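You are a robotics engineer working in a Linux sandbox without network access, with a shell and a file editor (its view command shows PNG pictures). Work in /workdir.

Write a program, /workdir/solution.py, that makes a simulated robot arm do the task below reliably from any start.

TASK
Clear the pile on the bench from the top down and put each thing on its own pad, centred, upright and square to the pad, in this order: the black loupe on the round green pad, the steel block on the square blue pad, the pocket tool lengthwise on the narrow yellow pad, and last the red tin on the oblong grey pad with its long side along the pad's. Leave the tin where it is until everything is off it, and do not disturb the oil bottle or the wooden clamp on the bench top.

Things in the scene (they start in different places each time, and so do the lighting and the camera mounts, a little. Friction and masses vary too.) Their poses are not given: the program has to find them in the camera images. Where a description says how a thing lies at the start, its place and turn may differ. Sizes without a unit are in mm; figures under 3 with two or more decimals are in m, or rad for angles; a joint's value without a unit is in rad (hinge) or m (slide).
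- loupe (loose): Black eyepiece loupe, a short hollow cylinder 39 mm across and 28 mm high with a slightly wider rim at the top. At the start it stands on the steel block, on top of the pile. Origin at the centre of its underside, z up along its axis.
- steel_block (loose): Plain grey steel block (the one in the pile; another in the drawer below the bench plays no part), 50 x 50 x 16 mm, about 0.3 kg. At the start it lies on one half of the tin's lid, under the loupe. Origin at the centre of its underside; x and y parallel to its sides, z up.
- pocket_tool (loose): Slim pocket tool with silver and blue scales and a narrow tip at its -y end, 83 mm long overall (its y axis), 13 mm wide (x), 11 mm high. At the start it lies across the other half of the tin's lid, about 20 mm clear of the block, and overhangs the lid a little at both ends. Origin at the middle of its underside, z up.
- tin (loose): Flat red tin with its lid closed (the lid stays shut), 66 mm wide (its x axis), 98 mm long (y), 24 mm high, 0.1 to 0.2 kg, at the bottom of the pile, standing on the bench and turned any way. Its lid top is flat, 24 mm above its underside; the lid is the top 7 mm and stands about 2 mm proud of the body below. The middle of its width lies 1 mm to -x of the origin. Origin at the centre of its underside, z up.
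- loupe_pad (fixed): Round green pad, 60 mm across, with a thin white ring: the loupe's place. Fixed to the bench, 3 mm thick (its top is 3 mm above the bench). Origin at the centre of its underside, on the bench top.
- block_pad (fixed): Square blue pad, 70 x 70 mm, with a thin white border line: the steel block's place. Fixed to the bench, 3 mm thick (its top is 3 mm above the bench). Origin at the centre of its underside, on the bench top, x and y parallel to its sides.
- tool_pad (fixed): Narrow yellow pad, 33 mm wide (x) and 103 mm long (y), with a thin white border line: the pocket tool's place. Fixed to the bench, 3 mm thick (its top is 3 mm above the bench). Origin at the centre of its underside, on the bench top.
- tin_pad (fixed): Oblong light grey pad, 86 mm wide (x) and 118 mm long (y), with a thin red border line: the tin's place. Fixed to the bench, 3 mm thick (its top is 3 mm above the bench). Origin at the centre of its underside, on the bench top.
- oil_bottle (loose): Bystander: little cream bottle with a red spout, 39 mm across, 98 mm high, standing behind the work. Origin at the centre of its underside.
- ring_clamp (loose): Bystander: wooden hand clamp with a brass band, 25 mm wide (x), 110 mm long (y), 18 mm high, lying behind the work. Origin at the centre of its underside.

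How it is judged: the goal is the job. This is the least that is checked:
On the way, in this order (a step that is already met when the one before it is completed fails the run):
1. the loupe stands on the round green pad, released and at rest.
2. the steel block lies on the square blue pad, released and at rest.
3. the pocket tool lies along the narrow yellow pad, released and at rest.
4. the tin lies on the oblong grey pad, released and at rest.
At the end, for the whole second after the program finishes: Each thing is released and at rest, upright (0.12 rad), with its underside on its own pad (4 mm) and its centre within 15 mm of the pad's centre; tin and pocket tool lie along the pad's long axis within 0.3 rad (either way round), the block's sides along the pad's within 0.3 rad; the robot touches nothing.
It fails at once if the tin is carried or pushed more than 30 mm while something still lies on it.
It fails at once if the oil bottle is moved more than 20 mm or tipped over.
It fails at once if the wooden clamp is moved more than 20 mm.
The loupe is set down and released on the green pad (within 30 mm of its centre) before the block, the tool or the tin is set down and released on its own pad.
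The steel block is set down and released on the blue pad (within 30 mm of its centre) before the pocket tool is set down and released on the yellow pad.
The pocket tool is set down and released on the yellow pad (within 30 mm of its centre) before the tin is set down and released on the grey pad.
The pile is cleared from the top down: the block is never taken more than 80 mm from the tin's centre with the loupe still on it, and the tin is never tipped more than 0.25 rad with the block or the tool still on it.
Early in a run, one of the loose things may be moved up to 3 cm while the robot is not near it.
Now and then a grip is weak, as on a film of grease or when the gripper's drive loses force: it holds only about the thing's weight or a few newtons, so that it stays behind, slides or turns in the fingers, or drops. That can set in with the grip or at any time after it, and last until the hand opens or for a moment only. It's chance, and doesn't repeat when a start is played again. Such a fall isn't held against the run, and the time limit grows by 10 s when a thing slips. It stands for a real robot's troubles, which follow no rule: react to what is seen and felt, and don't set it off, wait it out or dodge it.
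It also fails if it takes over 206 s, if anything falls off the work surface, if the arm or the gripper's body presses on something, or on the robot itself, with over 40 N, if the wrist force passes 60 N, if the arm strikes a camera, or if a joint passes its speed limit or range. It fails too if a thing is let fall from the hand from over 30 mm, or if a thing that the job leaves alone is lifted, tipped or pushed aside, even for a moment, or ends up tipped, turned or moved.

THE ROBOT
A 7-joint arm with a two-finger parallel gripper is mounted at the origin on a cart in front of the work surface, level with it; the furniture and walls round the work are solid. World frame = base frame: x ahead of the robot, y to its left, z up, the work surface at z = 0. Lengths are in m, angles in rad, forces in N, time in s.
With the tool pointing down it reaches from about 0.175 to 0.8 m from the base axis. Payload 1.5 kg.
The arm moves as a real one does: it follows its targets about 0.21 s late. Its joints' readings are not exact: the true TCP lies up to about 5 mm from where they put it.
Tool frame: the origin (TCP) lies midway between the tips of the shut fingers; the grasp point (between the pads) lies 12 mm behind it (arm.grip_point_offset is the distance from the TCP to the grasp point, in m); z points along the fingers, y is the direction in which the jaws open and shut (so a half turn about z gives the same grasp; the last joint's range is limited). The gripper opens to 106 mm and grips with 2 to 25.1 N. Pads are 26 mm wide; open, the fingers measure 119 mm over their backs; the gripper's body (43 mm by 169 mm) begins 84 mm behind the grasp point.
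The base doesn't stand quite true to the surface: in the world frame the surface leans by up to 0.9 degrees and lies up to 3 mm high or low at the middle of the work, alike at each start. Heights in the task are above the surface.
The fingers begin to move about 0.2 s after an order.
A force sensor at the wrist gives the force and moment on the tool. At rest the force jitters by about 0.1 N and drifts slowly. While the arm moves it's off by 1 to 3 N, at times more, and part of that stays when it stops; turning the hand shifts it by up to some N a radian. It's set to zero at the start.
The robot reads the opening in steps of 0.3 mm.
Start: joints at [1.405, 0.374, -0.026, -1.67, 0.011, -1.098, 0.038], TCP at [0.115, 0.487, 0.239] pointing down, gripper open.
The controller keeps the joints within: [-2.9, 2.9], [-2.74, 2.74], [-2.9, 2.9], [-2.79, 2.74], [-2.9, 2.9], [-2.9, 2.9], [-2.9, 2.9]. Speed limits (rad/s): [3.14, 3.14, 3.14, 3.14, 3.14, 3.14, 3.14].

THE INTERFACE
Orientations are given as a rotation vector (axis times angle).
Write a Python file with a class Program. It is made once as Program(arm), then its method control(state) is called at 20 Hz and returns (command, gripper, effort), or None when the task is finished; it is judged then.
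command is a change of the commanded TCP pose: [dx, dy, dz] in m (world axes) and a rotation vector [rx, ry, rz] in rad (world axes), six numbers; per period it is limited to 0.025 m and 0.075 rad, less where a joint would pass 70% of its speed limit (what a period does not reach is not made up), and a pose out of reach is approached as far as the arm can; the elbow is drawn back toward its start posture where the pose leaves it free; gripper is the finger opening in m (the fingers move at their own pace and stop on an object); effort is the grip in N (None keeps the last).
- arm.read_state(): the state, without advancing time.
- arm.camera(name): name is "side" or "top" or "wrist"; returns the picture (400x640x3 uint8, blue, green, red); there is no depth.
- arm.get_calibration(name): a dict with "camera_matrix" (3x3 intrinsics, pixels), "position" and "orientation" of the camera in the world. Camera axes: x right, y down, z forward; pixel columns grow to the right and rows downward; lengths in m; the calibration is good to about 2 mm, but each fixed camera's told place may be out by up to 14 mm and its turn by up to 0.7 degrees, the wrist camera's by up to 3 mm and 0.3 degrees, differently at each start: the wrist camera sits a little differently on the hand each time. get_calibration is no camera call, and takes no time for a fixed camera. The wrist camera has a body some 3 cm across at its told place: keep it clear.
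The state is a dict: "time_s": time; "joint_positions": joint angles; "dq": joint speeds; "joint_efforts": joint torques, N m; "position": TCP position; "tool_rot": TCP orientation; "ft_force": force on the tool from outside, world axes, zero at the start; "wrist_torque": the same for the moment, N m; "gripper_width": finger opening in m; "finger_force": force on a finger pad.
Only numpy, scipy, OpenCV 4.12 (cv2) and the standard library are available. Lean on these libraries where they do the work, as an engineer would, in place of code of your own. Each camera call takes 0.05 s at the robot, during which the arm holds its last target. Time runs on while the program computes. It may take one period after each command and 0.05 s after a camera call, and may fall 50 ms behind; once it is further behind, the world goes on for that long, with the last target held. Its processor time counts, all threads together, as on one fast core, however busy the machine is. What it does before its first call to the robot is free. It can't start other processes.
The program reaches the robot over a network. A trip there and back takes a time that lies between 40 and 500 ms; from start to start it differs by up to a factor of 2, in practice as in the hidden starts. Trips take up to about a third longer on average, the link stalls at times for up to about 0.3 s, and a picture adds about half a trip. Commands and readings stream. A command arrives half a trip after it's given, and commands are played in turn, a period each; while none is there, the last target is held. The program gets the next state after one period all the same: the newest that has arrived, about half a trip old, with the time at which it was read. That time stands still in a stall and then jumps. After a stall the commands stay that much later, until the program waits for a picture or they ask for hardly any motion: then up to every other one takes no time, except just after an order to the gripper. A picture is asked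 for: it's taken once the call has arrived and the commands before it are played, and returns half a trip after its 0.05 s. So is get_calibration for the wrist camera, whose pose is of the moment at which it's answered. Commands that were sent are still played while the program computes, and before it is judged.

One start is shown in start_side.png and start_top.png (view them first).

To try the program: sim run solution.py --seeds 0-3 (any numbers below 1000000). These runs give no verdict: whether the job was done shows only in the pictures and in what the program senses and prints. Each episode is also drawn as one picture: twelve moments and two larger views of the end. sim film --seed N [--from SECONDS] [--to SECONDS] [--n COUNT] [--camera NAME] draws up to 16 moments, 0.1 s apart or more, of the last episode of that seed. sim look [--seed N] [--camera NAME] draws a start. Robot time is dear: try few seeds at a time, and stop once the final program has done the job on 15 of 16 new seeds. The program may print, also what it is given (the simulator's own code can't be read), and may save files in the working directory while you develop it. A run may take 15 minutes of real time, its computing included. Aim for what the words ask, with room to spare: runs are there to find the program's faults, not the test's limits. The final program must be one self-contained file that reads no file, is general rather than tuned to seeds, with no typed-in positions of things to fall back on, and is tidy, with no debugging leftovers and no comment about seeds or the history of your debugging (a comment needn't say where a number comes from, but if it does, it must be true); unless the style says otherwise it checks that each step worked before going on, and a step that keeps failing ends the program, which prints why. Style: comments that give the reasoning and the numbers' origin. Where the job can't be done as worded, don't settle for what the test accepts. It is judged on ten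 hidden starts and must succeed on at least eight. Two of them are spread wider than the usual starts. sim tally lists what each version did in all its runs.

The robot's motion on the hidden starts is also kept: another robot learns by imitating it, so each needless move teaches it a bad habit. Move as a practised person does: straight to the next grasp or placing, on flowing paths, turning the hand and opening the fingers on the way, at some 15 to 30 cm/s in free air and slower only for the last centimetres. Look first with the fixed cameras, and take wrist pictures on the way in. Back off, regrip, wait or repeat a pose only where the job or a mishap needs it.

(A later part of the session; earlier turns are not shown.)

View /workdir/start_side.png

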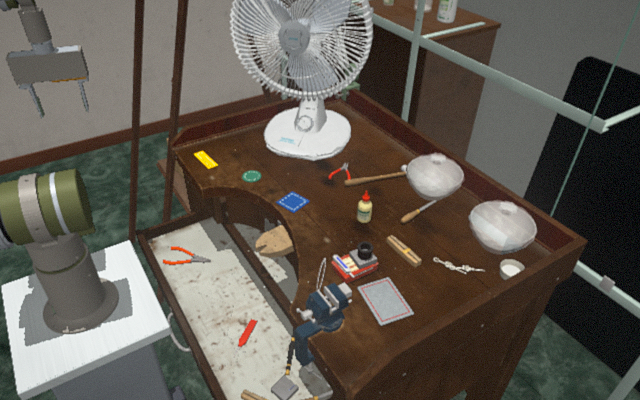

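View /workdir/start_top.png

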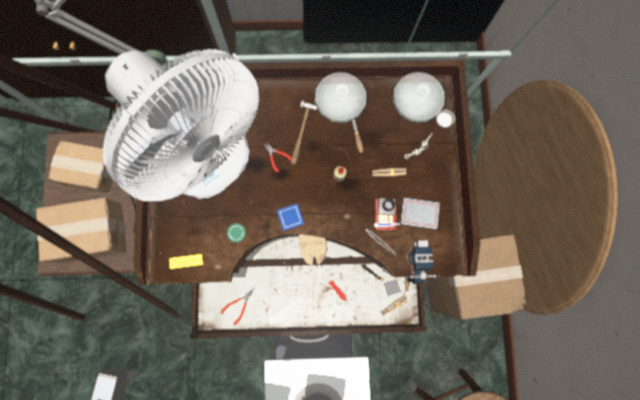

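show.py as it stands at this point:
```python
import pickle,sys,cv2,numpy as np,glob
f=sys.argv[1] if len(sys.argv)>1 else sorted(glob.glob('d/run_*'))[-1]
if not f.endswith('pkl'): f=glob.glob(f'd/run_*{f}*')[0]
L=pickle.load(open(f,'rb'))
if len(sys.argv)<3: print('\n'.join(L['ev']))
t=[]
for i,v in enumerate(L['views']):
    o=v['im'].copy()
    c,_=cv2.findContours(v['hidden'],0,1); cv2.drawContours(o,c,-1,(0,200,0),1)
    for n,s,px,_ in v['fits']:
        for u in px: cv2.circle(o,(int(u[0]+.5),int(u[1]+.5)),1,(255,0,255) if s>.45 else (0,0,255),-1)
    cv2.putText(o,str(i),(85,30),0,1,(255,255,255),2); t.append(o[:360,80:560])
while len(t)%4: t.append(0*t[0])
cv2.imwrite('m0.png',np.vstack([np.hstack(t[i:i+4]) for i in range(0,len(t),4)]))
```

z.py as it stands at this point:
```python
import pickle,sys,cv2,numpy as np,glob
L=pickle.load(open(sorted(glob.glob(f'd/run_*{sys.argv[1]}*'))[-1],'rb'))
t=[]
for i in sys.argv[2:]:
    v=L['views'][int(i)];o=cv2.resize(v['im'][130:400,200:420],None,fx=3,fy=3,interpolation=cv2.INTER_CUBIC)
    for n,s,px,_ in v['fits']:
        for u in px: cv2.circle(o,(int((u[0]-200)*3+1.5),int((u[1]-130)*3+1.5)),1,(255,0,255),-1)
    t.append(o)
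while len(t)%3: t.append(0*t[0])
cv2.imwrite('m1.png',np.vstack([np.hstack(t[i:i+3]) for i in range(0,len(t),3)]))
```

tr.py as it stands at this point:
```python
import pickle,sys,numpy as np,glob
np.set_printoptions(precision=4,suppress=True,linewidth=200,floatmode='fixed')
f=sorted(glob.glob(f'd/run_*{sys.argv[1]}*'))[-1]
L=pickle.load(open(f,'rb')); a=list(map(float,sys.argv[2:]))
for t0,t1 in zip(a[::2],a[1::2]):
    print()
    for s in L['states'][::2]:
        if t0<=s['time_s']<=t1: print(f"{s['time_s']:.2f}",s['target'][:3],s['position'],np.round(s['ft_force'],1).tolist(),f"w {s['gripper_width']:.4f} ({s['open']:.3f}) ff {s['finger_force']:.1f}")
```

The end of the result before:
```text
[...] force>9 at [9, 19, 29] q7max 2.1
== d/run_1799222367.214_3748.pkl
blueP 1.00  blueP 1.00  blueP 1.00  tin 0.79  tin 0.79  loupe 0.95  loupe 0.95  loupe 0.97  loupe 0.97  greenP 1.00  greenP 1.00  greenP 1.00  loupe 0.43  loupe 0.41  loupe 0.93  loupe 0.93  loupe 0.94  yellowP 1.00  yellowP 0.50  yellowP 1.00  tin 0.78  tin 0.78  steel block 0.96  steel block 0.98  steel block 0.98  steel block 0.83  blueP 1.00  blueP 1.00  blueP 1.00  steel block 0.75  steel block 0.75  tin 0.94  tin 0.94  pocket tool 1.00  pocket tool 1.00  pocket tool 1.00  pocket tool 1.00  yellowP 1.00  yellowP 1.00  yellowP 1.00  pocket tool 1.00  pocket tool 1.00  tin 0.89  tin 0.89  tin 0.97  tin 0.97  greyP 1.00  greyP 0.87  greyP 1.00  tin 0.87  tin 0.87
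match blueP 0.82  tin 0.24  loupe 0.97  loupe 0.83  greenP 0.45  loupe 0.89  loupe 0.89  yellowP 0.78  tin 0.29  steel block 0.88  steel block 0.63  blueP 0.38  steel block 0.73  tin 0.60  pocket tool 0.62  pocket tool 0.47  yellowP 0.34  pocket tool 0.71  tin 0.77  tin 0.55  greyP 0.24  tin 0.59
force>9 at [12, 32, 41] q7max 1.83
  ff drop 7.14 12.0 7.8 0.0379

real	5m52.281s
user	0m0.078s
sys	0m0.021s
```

```bash
cd /workdir; python3 show.py 3748 | grep -v match | head -30; python3 z.py 3748 1 2 3; python3 tr.py 3748 6.8 8.2 11.5 13 ; python3 tr.py 3703 37.8 40.6; python3 tr.py 3705 40.6 43.5;  python3 show.py 3705 | grep -E "plan|PICT"
```

View /workdir/m1.png

View /workdir/pics/film_13_11.png

```text
0.00 plan_transfer loupe [0.607 0.009 0.052 0.553 0.    0.   ] [ 0.555 -0.291  0.015  0.553  0.     0.   ] fan [0.163 0.455] 12ms
0.00 plan_route zmax 0.233 mid [0.36  0.246 0.177] end [0.607 0.009 0.122] fan 0.144 16ms
4.16 PICTURE 0 4.8833 target-pose [-0.0013 -0.0041 -0.0052 -0.0006  0.0129  0.0005] w 0.0601 F [-0.3  0.3 -0. ] ff 0.0
4.16   fit blue pad 1.00 (0.6760,-0.1584,-0.0023,-0.271) 84ms
4.16   fit blue pad 1.00 (0.6760,-0.1585,-0.0024,-0.272) 44ms
4.16   fit blue pad 1.00 (0.6760,-0.1585,-0.0023,-0.272) 28ms
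4.16   fit tin 0.79 (0.6188,-0.0155,-0.0006,0.348) 48ms
4.16   fit tin 0.79 (0.6188,-0.0155,-0.0006,0.348) 48ms
4.16   fit loupe 0.95 (0.6092,0.0035,0.0394,-0.009) 40ms
4.16   fit loupe 0.95 (0.6092,0.0035,0.0394,-0.015) 40ms
4.16 plan_transfer loupe [0.609 0.004 0.051 0.554 0.    0.   ] [ 0.559 -0.299  0.013  0.554  0.     0.   ] fan [0.167 0.462] 12ms
4.16 widest_opening 0.058 4ms
6.84 plan_route zmax 0.079 mid [ 0.584 -0.148  0.066] end [ 0.559 -0.299  0.053] fan 0.161 16ms
9.04 PICTURE 1 9.6833 target-pose [-0.0009 -0.0002 -0.0008 -0.0001  0.0015  0.0008] w 0.0379 F [-0.   0.1 -0.7] ff 7.7
9.04   fit loupe 0.97 (0.5580,-0.2991,0.0410,-0.013) 40ms
9.04   fit loupe 0.97 (0.5580,-0.2991,0.0410,-0.013) 40ms
9.04   fit green pad 1.00 (0.5595,-0.2985,-0.0011,-0.013) 28ms
9.04   fit green pad 1.00 (0.5594,-0.2985,-0.0011,0.025) 24ms
9.04   fit green pad 1.00 (0.5594,-0.2986,-0.0014,-0.017) 16ms
9.04 sidestep [0. 0.] 8ms
12.43 widest_opening 0.050 2ms
12.72 PICTURE 2 13.3333 target-pose [ 0.0012  0.0004  0.0016  0.0012 -0.0012 -0.002 ] w 0.05 F [ 0.3  0.5 -0.2] ff 0.0
12.72   fit loupe 0.43 (0.5575,-0.3019,-0.0029,-0.013) 32ms
12.72   fit loupe 0.41 (0.5569,-0.3013,-0.0029,-0.017) 36ms
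12.72 plan_transfer loupe [ 0.559 -0.299  0.009  0.554  0.     0.   ] [ 0.559 -0.299  0.014  0.554  0.     0.   ] fan [0.463 0.461] 12ms
12.72 plan_route zmax 0.079 mid [ 0.56  -0.299  0.061] end [ 0.559 -0.299  0.079] fan 0.441 16ms
14.40 PICTURE 3 15.0333 target-pose [ 0.0004  0.0006  0.0005  0.0011 -0.0001 -0.0006] w 0.0601 F [-0.1 -0.  -0.3] ff 0.0
14.40   fit loupe 0.93 (0.5592,-0.3002,0.0001,-0.006) 32ms
14.40   fit loupe 0.93 (0.5592,-0.3002,0.0001,-0.006) 28ms
14.40   fit loupe 0.94 (0.5597,-0.3000,0.0016,-0.007) 32ms

6.84 [0.6092 0.0035 0.0514] [0.6097 0.0029 0.0519] [-0.1, 0.4, 2.0] w 0.0379 (0.000) ff 12.0
6.94 [0.6092 0.0035 0.0519] [0.6097 0.0029 0.0519] [-0.5, 0.4, 2.0] w 0.0379 (0.000) ff 12.0
7.03 [0.6092 0.0035 0.0550] [0.6097 0.0029 0.0519] [-0.5, 0.4, 1.8] w 0.0379 (0.000) ff 12.0
7.14 [0.6092 0.0034 0.0619] [0.6098 0.0029 0.0517] [-0.2, 0.2, 0.5] w 0.0379 (0.000) ff 7.8
7.24 [0.6088 0.0011 0.0702] [0.6097 0.0029 0.0517] [-0.1, 0.2, 0.2] w 0.0379 (0.000) ff 7.7
7.34 [ 0.6072 -0.0083  0.0755] [0.6096 0.0028 0.0517] [0.0, -0.0, -0.2] w 0.0379 (0.000) ff 7.7
7.42 [ 0.6042 -0.0268  0.0763] [0.6094 0.0028 0.0518] [-0.1, -0.1, -0.2] w 0.0379 (0.000) ff 7.7
7.53 [ 0.6002 -0.0505  0.0746] [0.6097 0.0029 0.0529] [0.3, 0.1, -0.6] w 0.0379 (0.000) ff 7.7
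7.63 [ 0.5962 -0.0751  0.0725] [0.6091 0.0029 0.0561] [-0.2, 0.1, -0.0] w 0.0379 (0.000) ff 7.7
7.67 [ 0.5921 -0.0997  0.0703] [0.6088 0.0028 0.0578] [-0.4, -0.2, -0.6] w 0.0379 (0.000) ff 7.7
7.76 [ 0.5880 -0.1242  0.0681] [0.6084 0.0021 0.0636] [-0.2, 0.6, -0.1] w 0.0379 (0.000) ff 7.7
7.95 [ 0.5840 -0.1488  0.0660] [ 0.6088 -0.0124  0.0748] [0.2, 1.2, 0.4] w 0.0379 (0.000) ff 7.7
8.03 [ 0.5799 -0.1734  0.0638] [ 0.6066 -0.0257  0.0760] [0.5, 0.3, -1.4] w 0.0379 (0.000) ff 7.7
8.14 [ 0.5758 -0.1980  0.0617] [ 0.6017 -0.0513  0.0750] [-1.0, -0.5, -1.7] w 0.0379 (0.000) ff 7.7

11.57 [ 0.5614 -0.2988  0.0117] [ 0.5613 -0.2998  0.0122] [0.1, -0.0, 0.8] w 0.0379 (0.000) ff 7.7
11.68 [ 0.5614 -0.2988  0.0107] [ 0.5612 -0.2998  0.0121] [0.2, 0.1, 0.8] w 0.0379 (0.000) ff 7.7
11.78 [ 0.5614 -0.2988  0.0097] [ 0.5611 -0.2998  0.0120] [0.1, 0.0, 0.8] w 0.0379 (0.000) ff 7.7
11.88 [ 0.5614 -0.2988  0.0087] [ 0.5611 -0.2998  0.0119] [0.2, 0.1, 0.8] w 0.0379 (0.000) ff 7.7
11.97 [ 0.5614 -0.2988  0.0077] [ 0.5610 -0.2997  0.0119] [0.1, 0.0, 0.8] w 0.0379 (0.000) ff 7.7
12.07 [ 0.5614 -0.2988  0.0067] [ 0.5610 -0.2997  0.0118] [0.1, -0.1, 1.0] w 0.0379 (0.000) ff 7.7
12.16 [ 0.5614 -0.2988  0.0057] [ 0.5610 -0.2997  0.0115] [0.0, -0.0, 1.1] w 0.0379 (0.000) ff 7.7
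12.27 [ 0.5614 -0.2988  0.0047] [ 0.5610 -0.2997  0.0105] [-0.2, -0.1, 1.2] w 0.0379 (0.000) ff 7.7
12.37 [ 0.5614 -0.2988  0.0042] [ 0.5610 -0.2997  0.0097] [-0.3, 0.3, 2.4] w 0.0379 (0.000) ff 12.0
12.48 [ 0.5614 -0.2988  0.0092] [ 0.5610 -0.2997  0.0096] [-1.6, 1.6, 7.2] w 0.0379 (0.050) ff 12.0
12.57 [ 0.5614 -0.2988  0.0092] [ 0.5610 -0.2997  0.0095] [-2.5, 2.5, 10.7] w 0.0379 (0.050) ff 12.0
12.68 [ 0.5614 -0.2988  0.0092] [ 0.5612 -0.2999  0.0095] [-3.0, 3.0, 13.5] w 0.0379 (0.050) ff 12.0

37.81 [0.4643 0.4039 0.0062] [0.4641 0.4047 0.0079] [-0.5, 0.0, -0.3] w 0.0841 (0.000) ff 0.0
37.93 [0.4643 0.4039 0.0062] [0.4642 0.4048 0.0069] [0.1, -0.0, 0.1] w 0.0841 (0.000) ff 0.0
38.02 [0.4643 0.4039 0.0062] [0.4642 0.4048 0.0067] [-0.0, 0.1, -0.2] w 0.0764 (0.000) ff 0.0
38.12 [0.4643 0.4039 0.0063] [0.4644 0.4045 0.0065] [-0.2, -0.3, 0.8] w 0.0639 (0.000) ff 20.0
38.18 [0.4643 0.4039 0.0078] [0.4643 0.4045 0.0065] [0.0, -0.6, 0.9] w 0.0639 (0.000) ff 20.0
38.34 [0.4643 0.4039 0.0128] [0.4644 0.4046 0.0063] [0.2, -0.3, 0.4] w 0.0642 (0.000) ff 5.8
38.42 [0.4643 0.4039 0.0208] [0.4643 0.4046 0.0062] [0.1, -0.4, 0.5] w 0.0642 (0.000) ff 5.6
38.55 [0.4643 0.4039 0.0276] [0.4642 0.4047 0.0062] [0.3, -0.3, 0.3] w 0.0642 (0.000) ff 5.6
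38.64 [0.4643 0.4039 0.0307] [0.4639 0.4050 0.0063] [0.2, -0.2, -0.4] w 0.0642 (0.000) ff 5.6
38.73 [0.4643 0.4039 0.0312] [0.4631 0.4047 0.0072] [-0.0, 0.2, -1.5] w 0.0642 (0.000) ff 5.6
38.80 [0.4643 0.4039 0.0308] [0.4628 0.4045 0.0099] [-0.8, 0.3, -0.6] w 0.0642 (0.000) ff 5.6
38.95 [0.4643 0.4039 0.0292] [0.4640 0.4050 0.0205] [-0.7, 1.1, -0.4] w 0.0642 (0.000) ff 5.5
39.02 [0.4643 0.4039 0.0302] [0.4654 0.4059 0.0260] [0.7, 0.9, 0.8] w 0.0435 (0.000) ff 0.0
39.11 [0.4643 0.4039 0.0311] [0.4644 0.4048 0.0282] [-0.2, -0.5, -0.3] w 0.0107 (0.000) ff 0.0
39.25 [0.4643 0.4039 0.0373] [0.4642 0.4046 0.0299] [-0.4, 0.3, -0.2] w 0.0006 (0.086) ff 0.0
39.35 [0.4642 0.4041 0.0511] [0.4640 0.4046 0.0300] [-0.1, 0.0, -0.3] w 0.0006 (0.086) ff 0.0
39.45 [0.4641 0.4043 0.0654] [0.4642 0.4047 0.0303] [0.0, -0.1, -0.0] w 0.0006 (0.086) ff 0.0
39.55 [0.4640 0.4044 0.0726] [0.4642 0.4048 0.0306] [-0.1, -0.3, -0.1] w 0.0006 (0.086) ff 0.0
39.65 [0.4640 0.4044 0.0737] [0.4633 0.4042 0.0319] [-0.2, -0.1, -1.4] w 0.0006 (0.086) ff 0.0
39.74 [0.4640 0.4044 0.0737] [0.4632 0.4041 0.0387] [0.8, -0.6, -2.0] w 0.0110 (0.086) ff 0.0
39.83 [0.4640 0.4044 0.0737] [0.4641 0.4049 0.0502] [-0.4, 1.1, 0.1] w 0.0299 (0.086) ff 0.0
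40.44 [0.4636 0.4051 0.0730] [0.4636 0.4051 0.0732] [-0.0, -0.1, -0.0] w 0.0861 (0.084) ff 0.0
40.53 [0.4635 0.4052 0.0707] [0.4637 0.4051 0.0734] [0.2, -0.3, -0.2] w 0.0861 (0.084) ff 0.0

40.63 [ 0.5989 -0.3446  0.0072] [ 0.5989 -0.3457  0.0094] [0.1, 0.6, -0.1] w 0.0841 (0.000) ff 0.0
40.73 [ 0.5989 -0.3446  0.0072] [ 0.5989 -0.3458  0.0086] [-0.1, 0.4, 0.1] w 0.0841 (0.000) ff 0.0
40.87 [ 0.5989 -0.3446  0.0072] [ 0.5989 -0.3457  0.0081] [-0.2, 0.4, 0.3] w 0.0734 (0.000) ff 0.0
40.97 [ 0.5989 -0.3446  0.0073] [ 0.5988 -0.3457  0.0079] [-0.2, 0.5, 0.9] w 0.0639 (0.000) ff 20.0
41.06 [ 0.5989 -0.3446  0.0088] [ 0.5988 -0.3457  0.0079] [-0.5, 0.7, 2.7] w 0.0639 (0.000) ff 20.0
41.16 [ 0.5989 -0.3446  0.0138] [ 0.5989 -0.3457  0.0071] [0.2, 0.2, 0.6] w 0.0642 (0.000) ff 8.9
41.27 [ 0.5989 -0.3446  0.0217] [ 0.5988 -0.3457  0.0070] [0.2, 0.1, 0.9] w 0.0642 (0.000) ff 8.6
41.38 [ 0.5989 -0.3446  0.0285] [ 0.5988 -0.3456  0.0069] [0.3, -0.1, 0.4] w 0.0642 (0.000) ff 8.6
41.47 [ 0.5989 -0.3446  0.0316] [ 0.5987 -0.3455  0.0069] [0.3, -0.0, -0.1] w 0.0642 (0.000) ff 8.6
41.57 [ 0.5989 -0.3446  0.0322] [ 0.5985 -0.3454  0.0070] [0.2, 0.3, -0.8] w 0.0642 (0.000) ff 8.6
41.63 [ 0.5989 -0.3446  0.0317] [ 0.5984 -0.3452  0.0075] [0.4, -0.4, -0.9] w 0.0642 (0.000) ff 8.6
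41.76 [ 0.5989 -0.3446  0.0302] [ 0.5983 -0.3450  0.0114] [0.4, -0.3, -1.0] w 0.0642 (0.000) ff 8.6
41.85 [ 0.5989 -0.3446  0.0283] [ 0.5980 -0.3449  0.0167] [-0.4, 0.1, -1.4] w 0.0642 (0.000) ff 8.6
41.95 [ 0.5989 -0.3446  0.0273] [ 0.5979 -0.3454  0.0236] [-0.4, 1.8, 12.7] w 0.0577 (0.000) ff 9.8
41.98 [ 0.5989 -0.3446  0.0313] [ 0.5989 -0.3463  0.0265] [0.2, -0.1, -0.1] w 0.0429 (0.000) ff 0.0
42.16 [ 0.5989 -0.3446  0.0342] [ 0.5985 -0.3455  0.0306] [0.1, 0.5, -0.3] w 0.0015 (0.086) ff 0.0
42.26 [ 0.5987 -0.3444  0.0448] [ 0.5985 -0.3455  0.0313] [-0.1, 0.3, -0.0] w 0.0006 (0.086) ff 0.0
42.37 [ 0.5983 -0.3442  0.0606] [ 0.5985 -0.3456  0.0310] [-0.2, 0.2, -0.0] w 0.0006 (0.086) ff 0.0
42.48 [ 0.5980 -0.3440  0.0722] [ 0.5995 -0.3461  0.0309] [0.2, 0.4, -0.2] w 0.0006 (0.086) ff 0.0
42.57 [ 0.5979 -0.3439  0.0757] [ 0.5992 -0.3458  0.0301] [-0.3, 0.2, -0.3] w 0.0006 (0.086) ff 0.0
42.67 [ 0.5979 -0.3439  0.0759] [ 0.5994 -0.3460  0.0308] [-0.3, -0.5, -0.1] w 0.0006 (0.086) ff 0.0
42.72 [ 0.5979 -0.3439  0.0759] [ 0.5987 -0.3455  0.0311] [-0.3, 0.6, -0.5] w 0.0006 (0.086) ff 0.0
42.87 [ 0.5979 -0.3439  0.0759] [ 0.5973 -0.3447  0.0401] [-0.8, 1.4, -0.2] w 0.0210 (0.086) ff 0.0
0.00 plan_transfer loupe [ 0.582 -0.325  0.052  0.553 -0.12   0.   ] [ 0.549  0.405  0.015  0.553 -0.12   0.   ] fan [0.479 0.03 ] 26ms
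0.00 plan_route zmax 0.233 mid [0.344 0.077 0.177] end [ 0.575 -0.329  0.122] fan 0.273 12ms
5.15 PICTURE 0 6.0417 target-pose [-0.0014 -0.0042 -0.0054  0.      0.0134 -0.0003] w 0.0601 F [-0.4 -0.3 -0.2] ff 0.0
5.15 plan_transfer loupe [ 0.603 -0.322  0.05   0.553 -0.24   0.   ] [ 0.569  0.407  0.012  0.946 -0.24   0.   ] fan [0.484 0.031] 46ms
8.07 plan_route zmax 0.078 mid [0.583 0.039 0.065] end [0.564 0.399 0.052] fan 0.019 11ms
11.97 PICTURE 1 12.6833 target-pose [-0.0002  0.0009 -0.0006  0.0003  0.0006  0.0016] w 0.0379 F [-0.2 -0.3 -0.8] ff 12.0
14.33 PICTURE 2 15.0417 target-pose [-0.0004 -0.0004  0.0004 -0.0001  0.0003  0.0002] w 0.05 F [-0.2 -0.2 -0.1] ff 0.0
14.33 plan_transfer steel block [ 0.6   -0.324  0.025  0.011  0.     0.   ] [ 0.683 -0.07   0.003 -0.224  0.     0.   ] fan [0.452 0.212] 12ms
14.33 plan_route zmax 0.095 mid [0.548 0.042 0.071] end [ 0.6   -0.324  0.095] fan 0.024 12ms
18.54 PICTURE 3 19.375 target-pose [-0.0003 -0.0007  0.0002 -0.0006  0.     -0.0002] w 0.0719 F [-0.3  0.1  0. ] ff 0.0
18.54 plan_transfer steel block [ 0.598 -0.325  0.025 -0.073  0.     0.   ] [ 0.683 -0.07   0.003 -0.224  0.     0.   ] fan [0.451 0.212] 4ms
21.32 plan_route zmax 0.050 mid [ 0.64  -0.197  0.047] end [ 0.683 -0.07   0.043] fan 0.195 8ms
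23.29 PICTURE 4 24.0083 target-pose [ 0.0002  0.0009 -0.0001  0.0009 -0.      0.0003] w 0.05 F [-0.3  0.3 -3.3] ff 22.0
25.86 PICTURE 5 26.6083 target-pose [-0.0003 -0.0001  0.0006 -0.0005  0.0005  0.    ] w 0.0619 F [ 0.2 -0.2  0.7] ff 0.3
25.86 plan_transfer pocket tool [ 0.59  -0.38   0.025  0.01   0.     0.   ] [ 0.612 -0.216  0.003 -1.375  0.     0.   ] fan [0.504 0.376] 12ms
25.86 plan_route zmax 0.095 mid [ 0.636 -0.223  0.068] end [ 0.59  -0.38   0.095] fan 0.192 12ms
28.70 PICTURE 6 29.3917 target-pose [-0.0011 -0.0019  0.     -0.0024  0.0004 -0.0003] w 0.0349 F [-0.2  0.1 -0. ] ff 0.0
28.70 plan_transfer pocket tool [ 0.59  -0.381  0.025 -0.001  0.     0.   ] [ 0.612 -0.216  0.003 -1.375  0.     0.   ] fan [0.506 0.376] 24ms
31.59 plan_route zmax 0.045 mid [ 0.601 -0.299  0.044] end [ 0.612 -0.216  0.043] fan 0.378 14ms
33.58 PICTURE 7 34.3167 target-pose [ 0.0007  0.0015 -0.0002  0.001  -0.0003 -0.    ] w 0.0127 F [-0.4  0.2 -0.4] ff 15.0
36.17 PICTURE 8 36.9833 target-pose [ 0.0007  0.0002  0.001   0.0016 -0.0002  0.0014] w 0.0249 F [-0.3  0.4  0.8] ff 0.6
36.17 plan_transfer tin [ 0.599 -0.346  0.007 -1.556  0.     0.   ] [ 0.621  0.144  0.008 -1.933  0.     0.   ] fan [0.489 0.087] 4ms
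36.17 plan_route zmax 0.077 mid [ 0.603 -0.271  0.059] end [ 0.599 -0.346  0.077] fan 0.363 12ms
38.42 PICTURE 9 39.0667 target-pose [ 0.     -0.001   0.0006 -0.     -0.0005  0.0008] w 0.0861 F [-0.1  0.1  0.3] ff 0.0
38.42 plan_transfer tin [ 0.599 -0.345  0.007 -1.561  0.     0.   ] [ 0.621  0.144  0.008 -1.933  0.     0.   ] fan [0.488 0.087] 12ms
40.92 plan_route zmax 0.049 mid [ 0.61  -0.1    0.049] end [0.621 0.144 0.049] fan 0.086 9ms
41.95 plan_transfer tin [ 0.598 -0.344  0.006 -1.561  0.     0.   ] [ 0.621  0.144  0.008 -1.933  0.     0.   ] fan [0.488 0.087] 6ms
41.95 plan_route zmax 0.076 mid [ 0.598 -0.344  0.058] end [ 0.598 -0.344  0.076] fan 0.489 8ms
42.87 PICTURE 10 43.6083 target-pose [ 0.0003  0.0009  0.      0.0013  0.0002 -0.    ] w 0.0861 F [-0.3  0.  -0. ] ff 0.0
42.87 plan_transfer tin [ 0.598 -0.343  0.008 -1.562  0.     0.   ] [ 0.621  0.144  0.008 -1.933  0.     0.   ] fan [0.487 0.087] 12ms
45.46 plan_route zmax 0.049 mid [ 0.609 -0.099  0.049] end [0.621 0.144 0.049] fan 0.086 16ms
48.48 PICTURE 11 49.225 target-pose [-0.      0.0002 -0.0005 -0.0002  0.0004 -0.0005] w 0.0639 F [ 0.   0.2 -1.7] ff 20.0
50.75 PICTURE 12 51.4417 target-pose [-0.0003  0.      0.0006  0.0001 -0.     -0.0002] w 0.0761 F [-0.3  0.3  0.2] ff 0.0
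```

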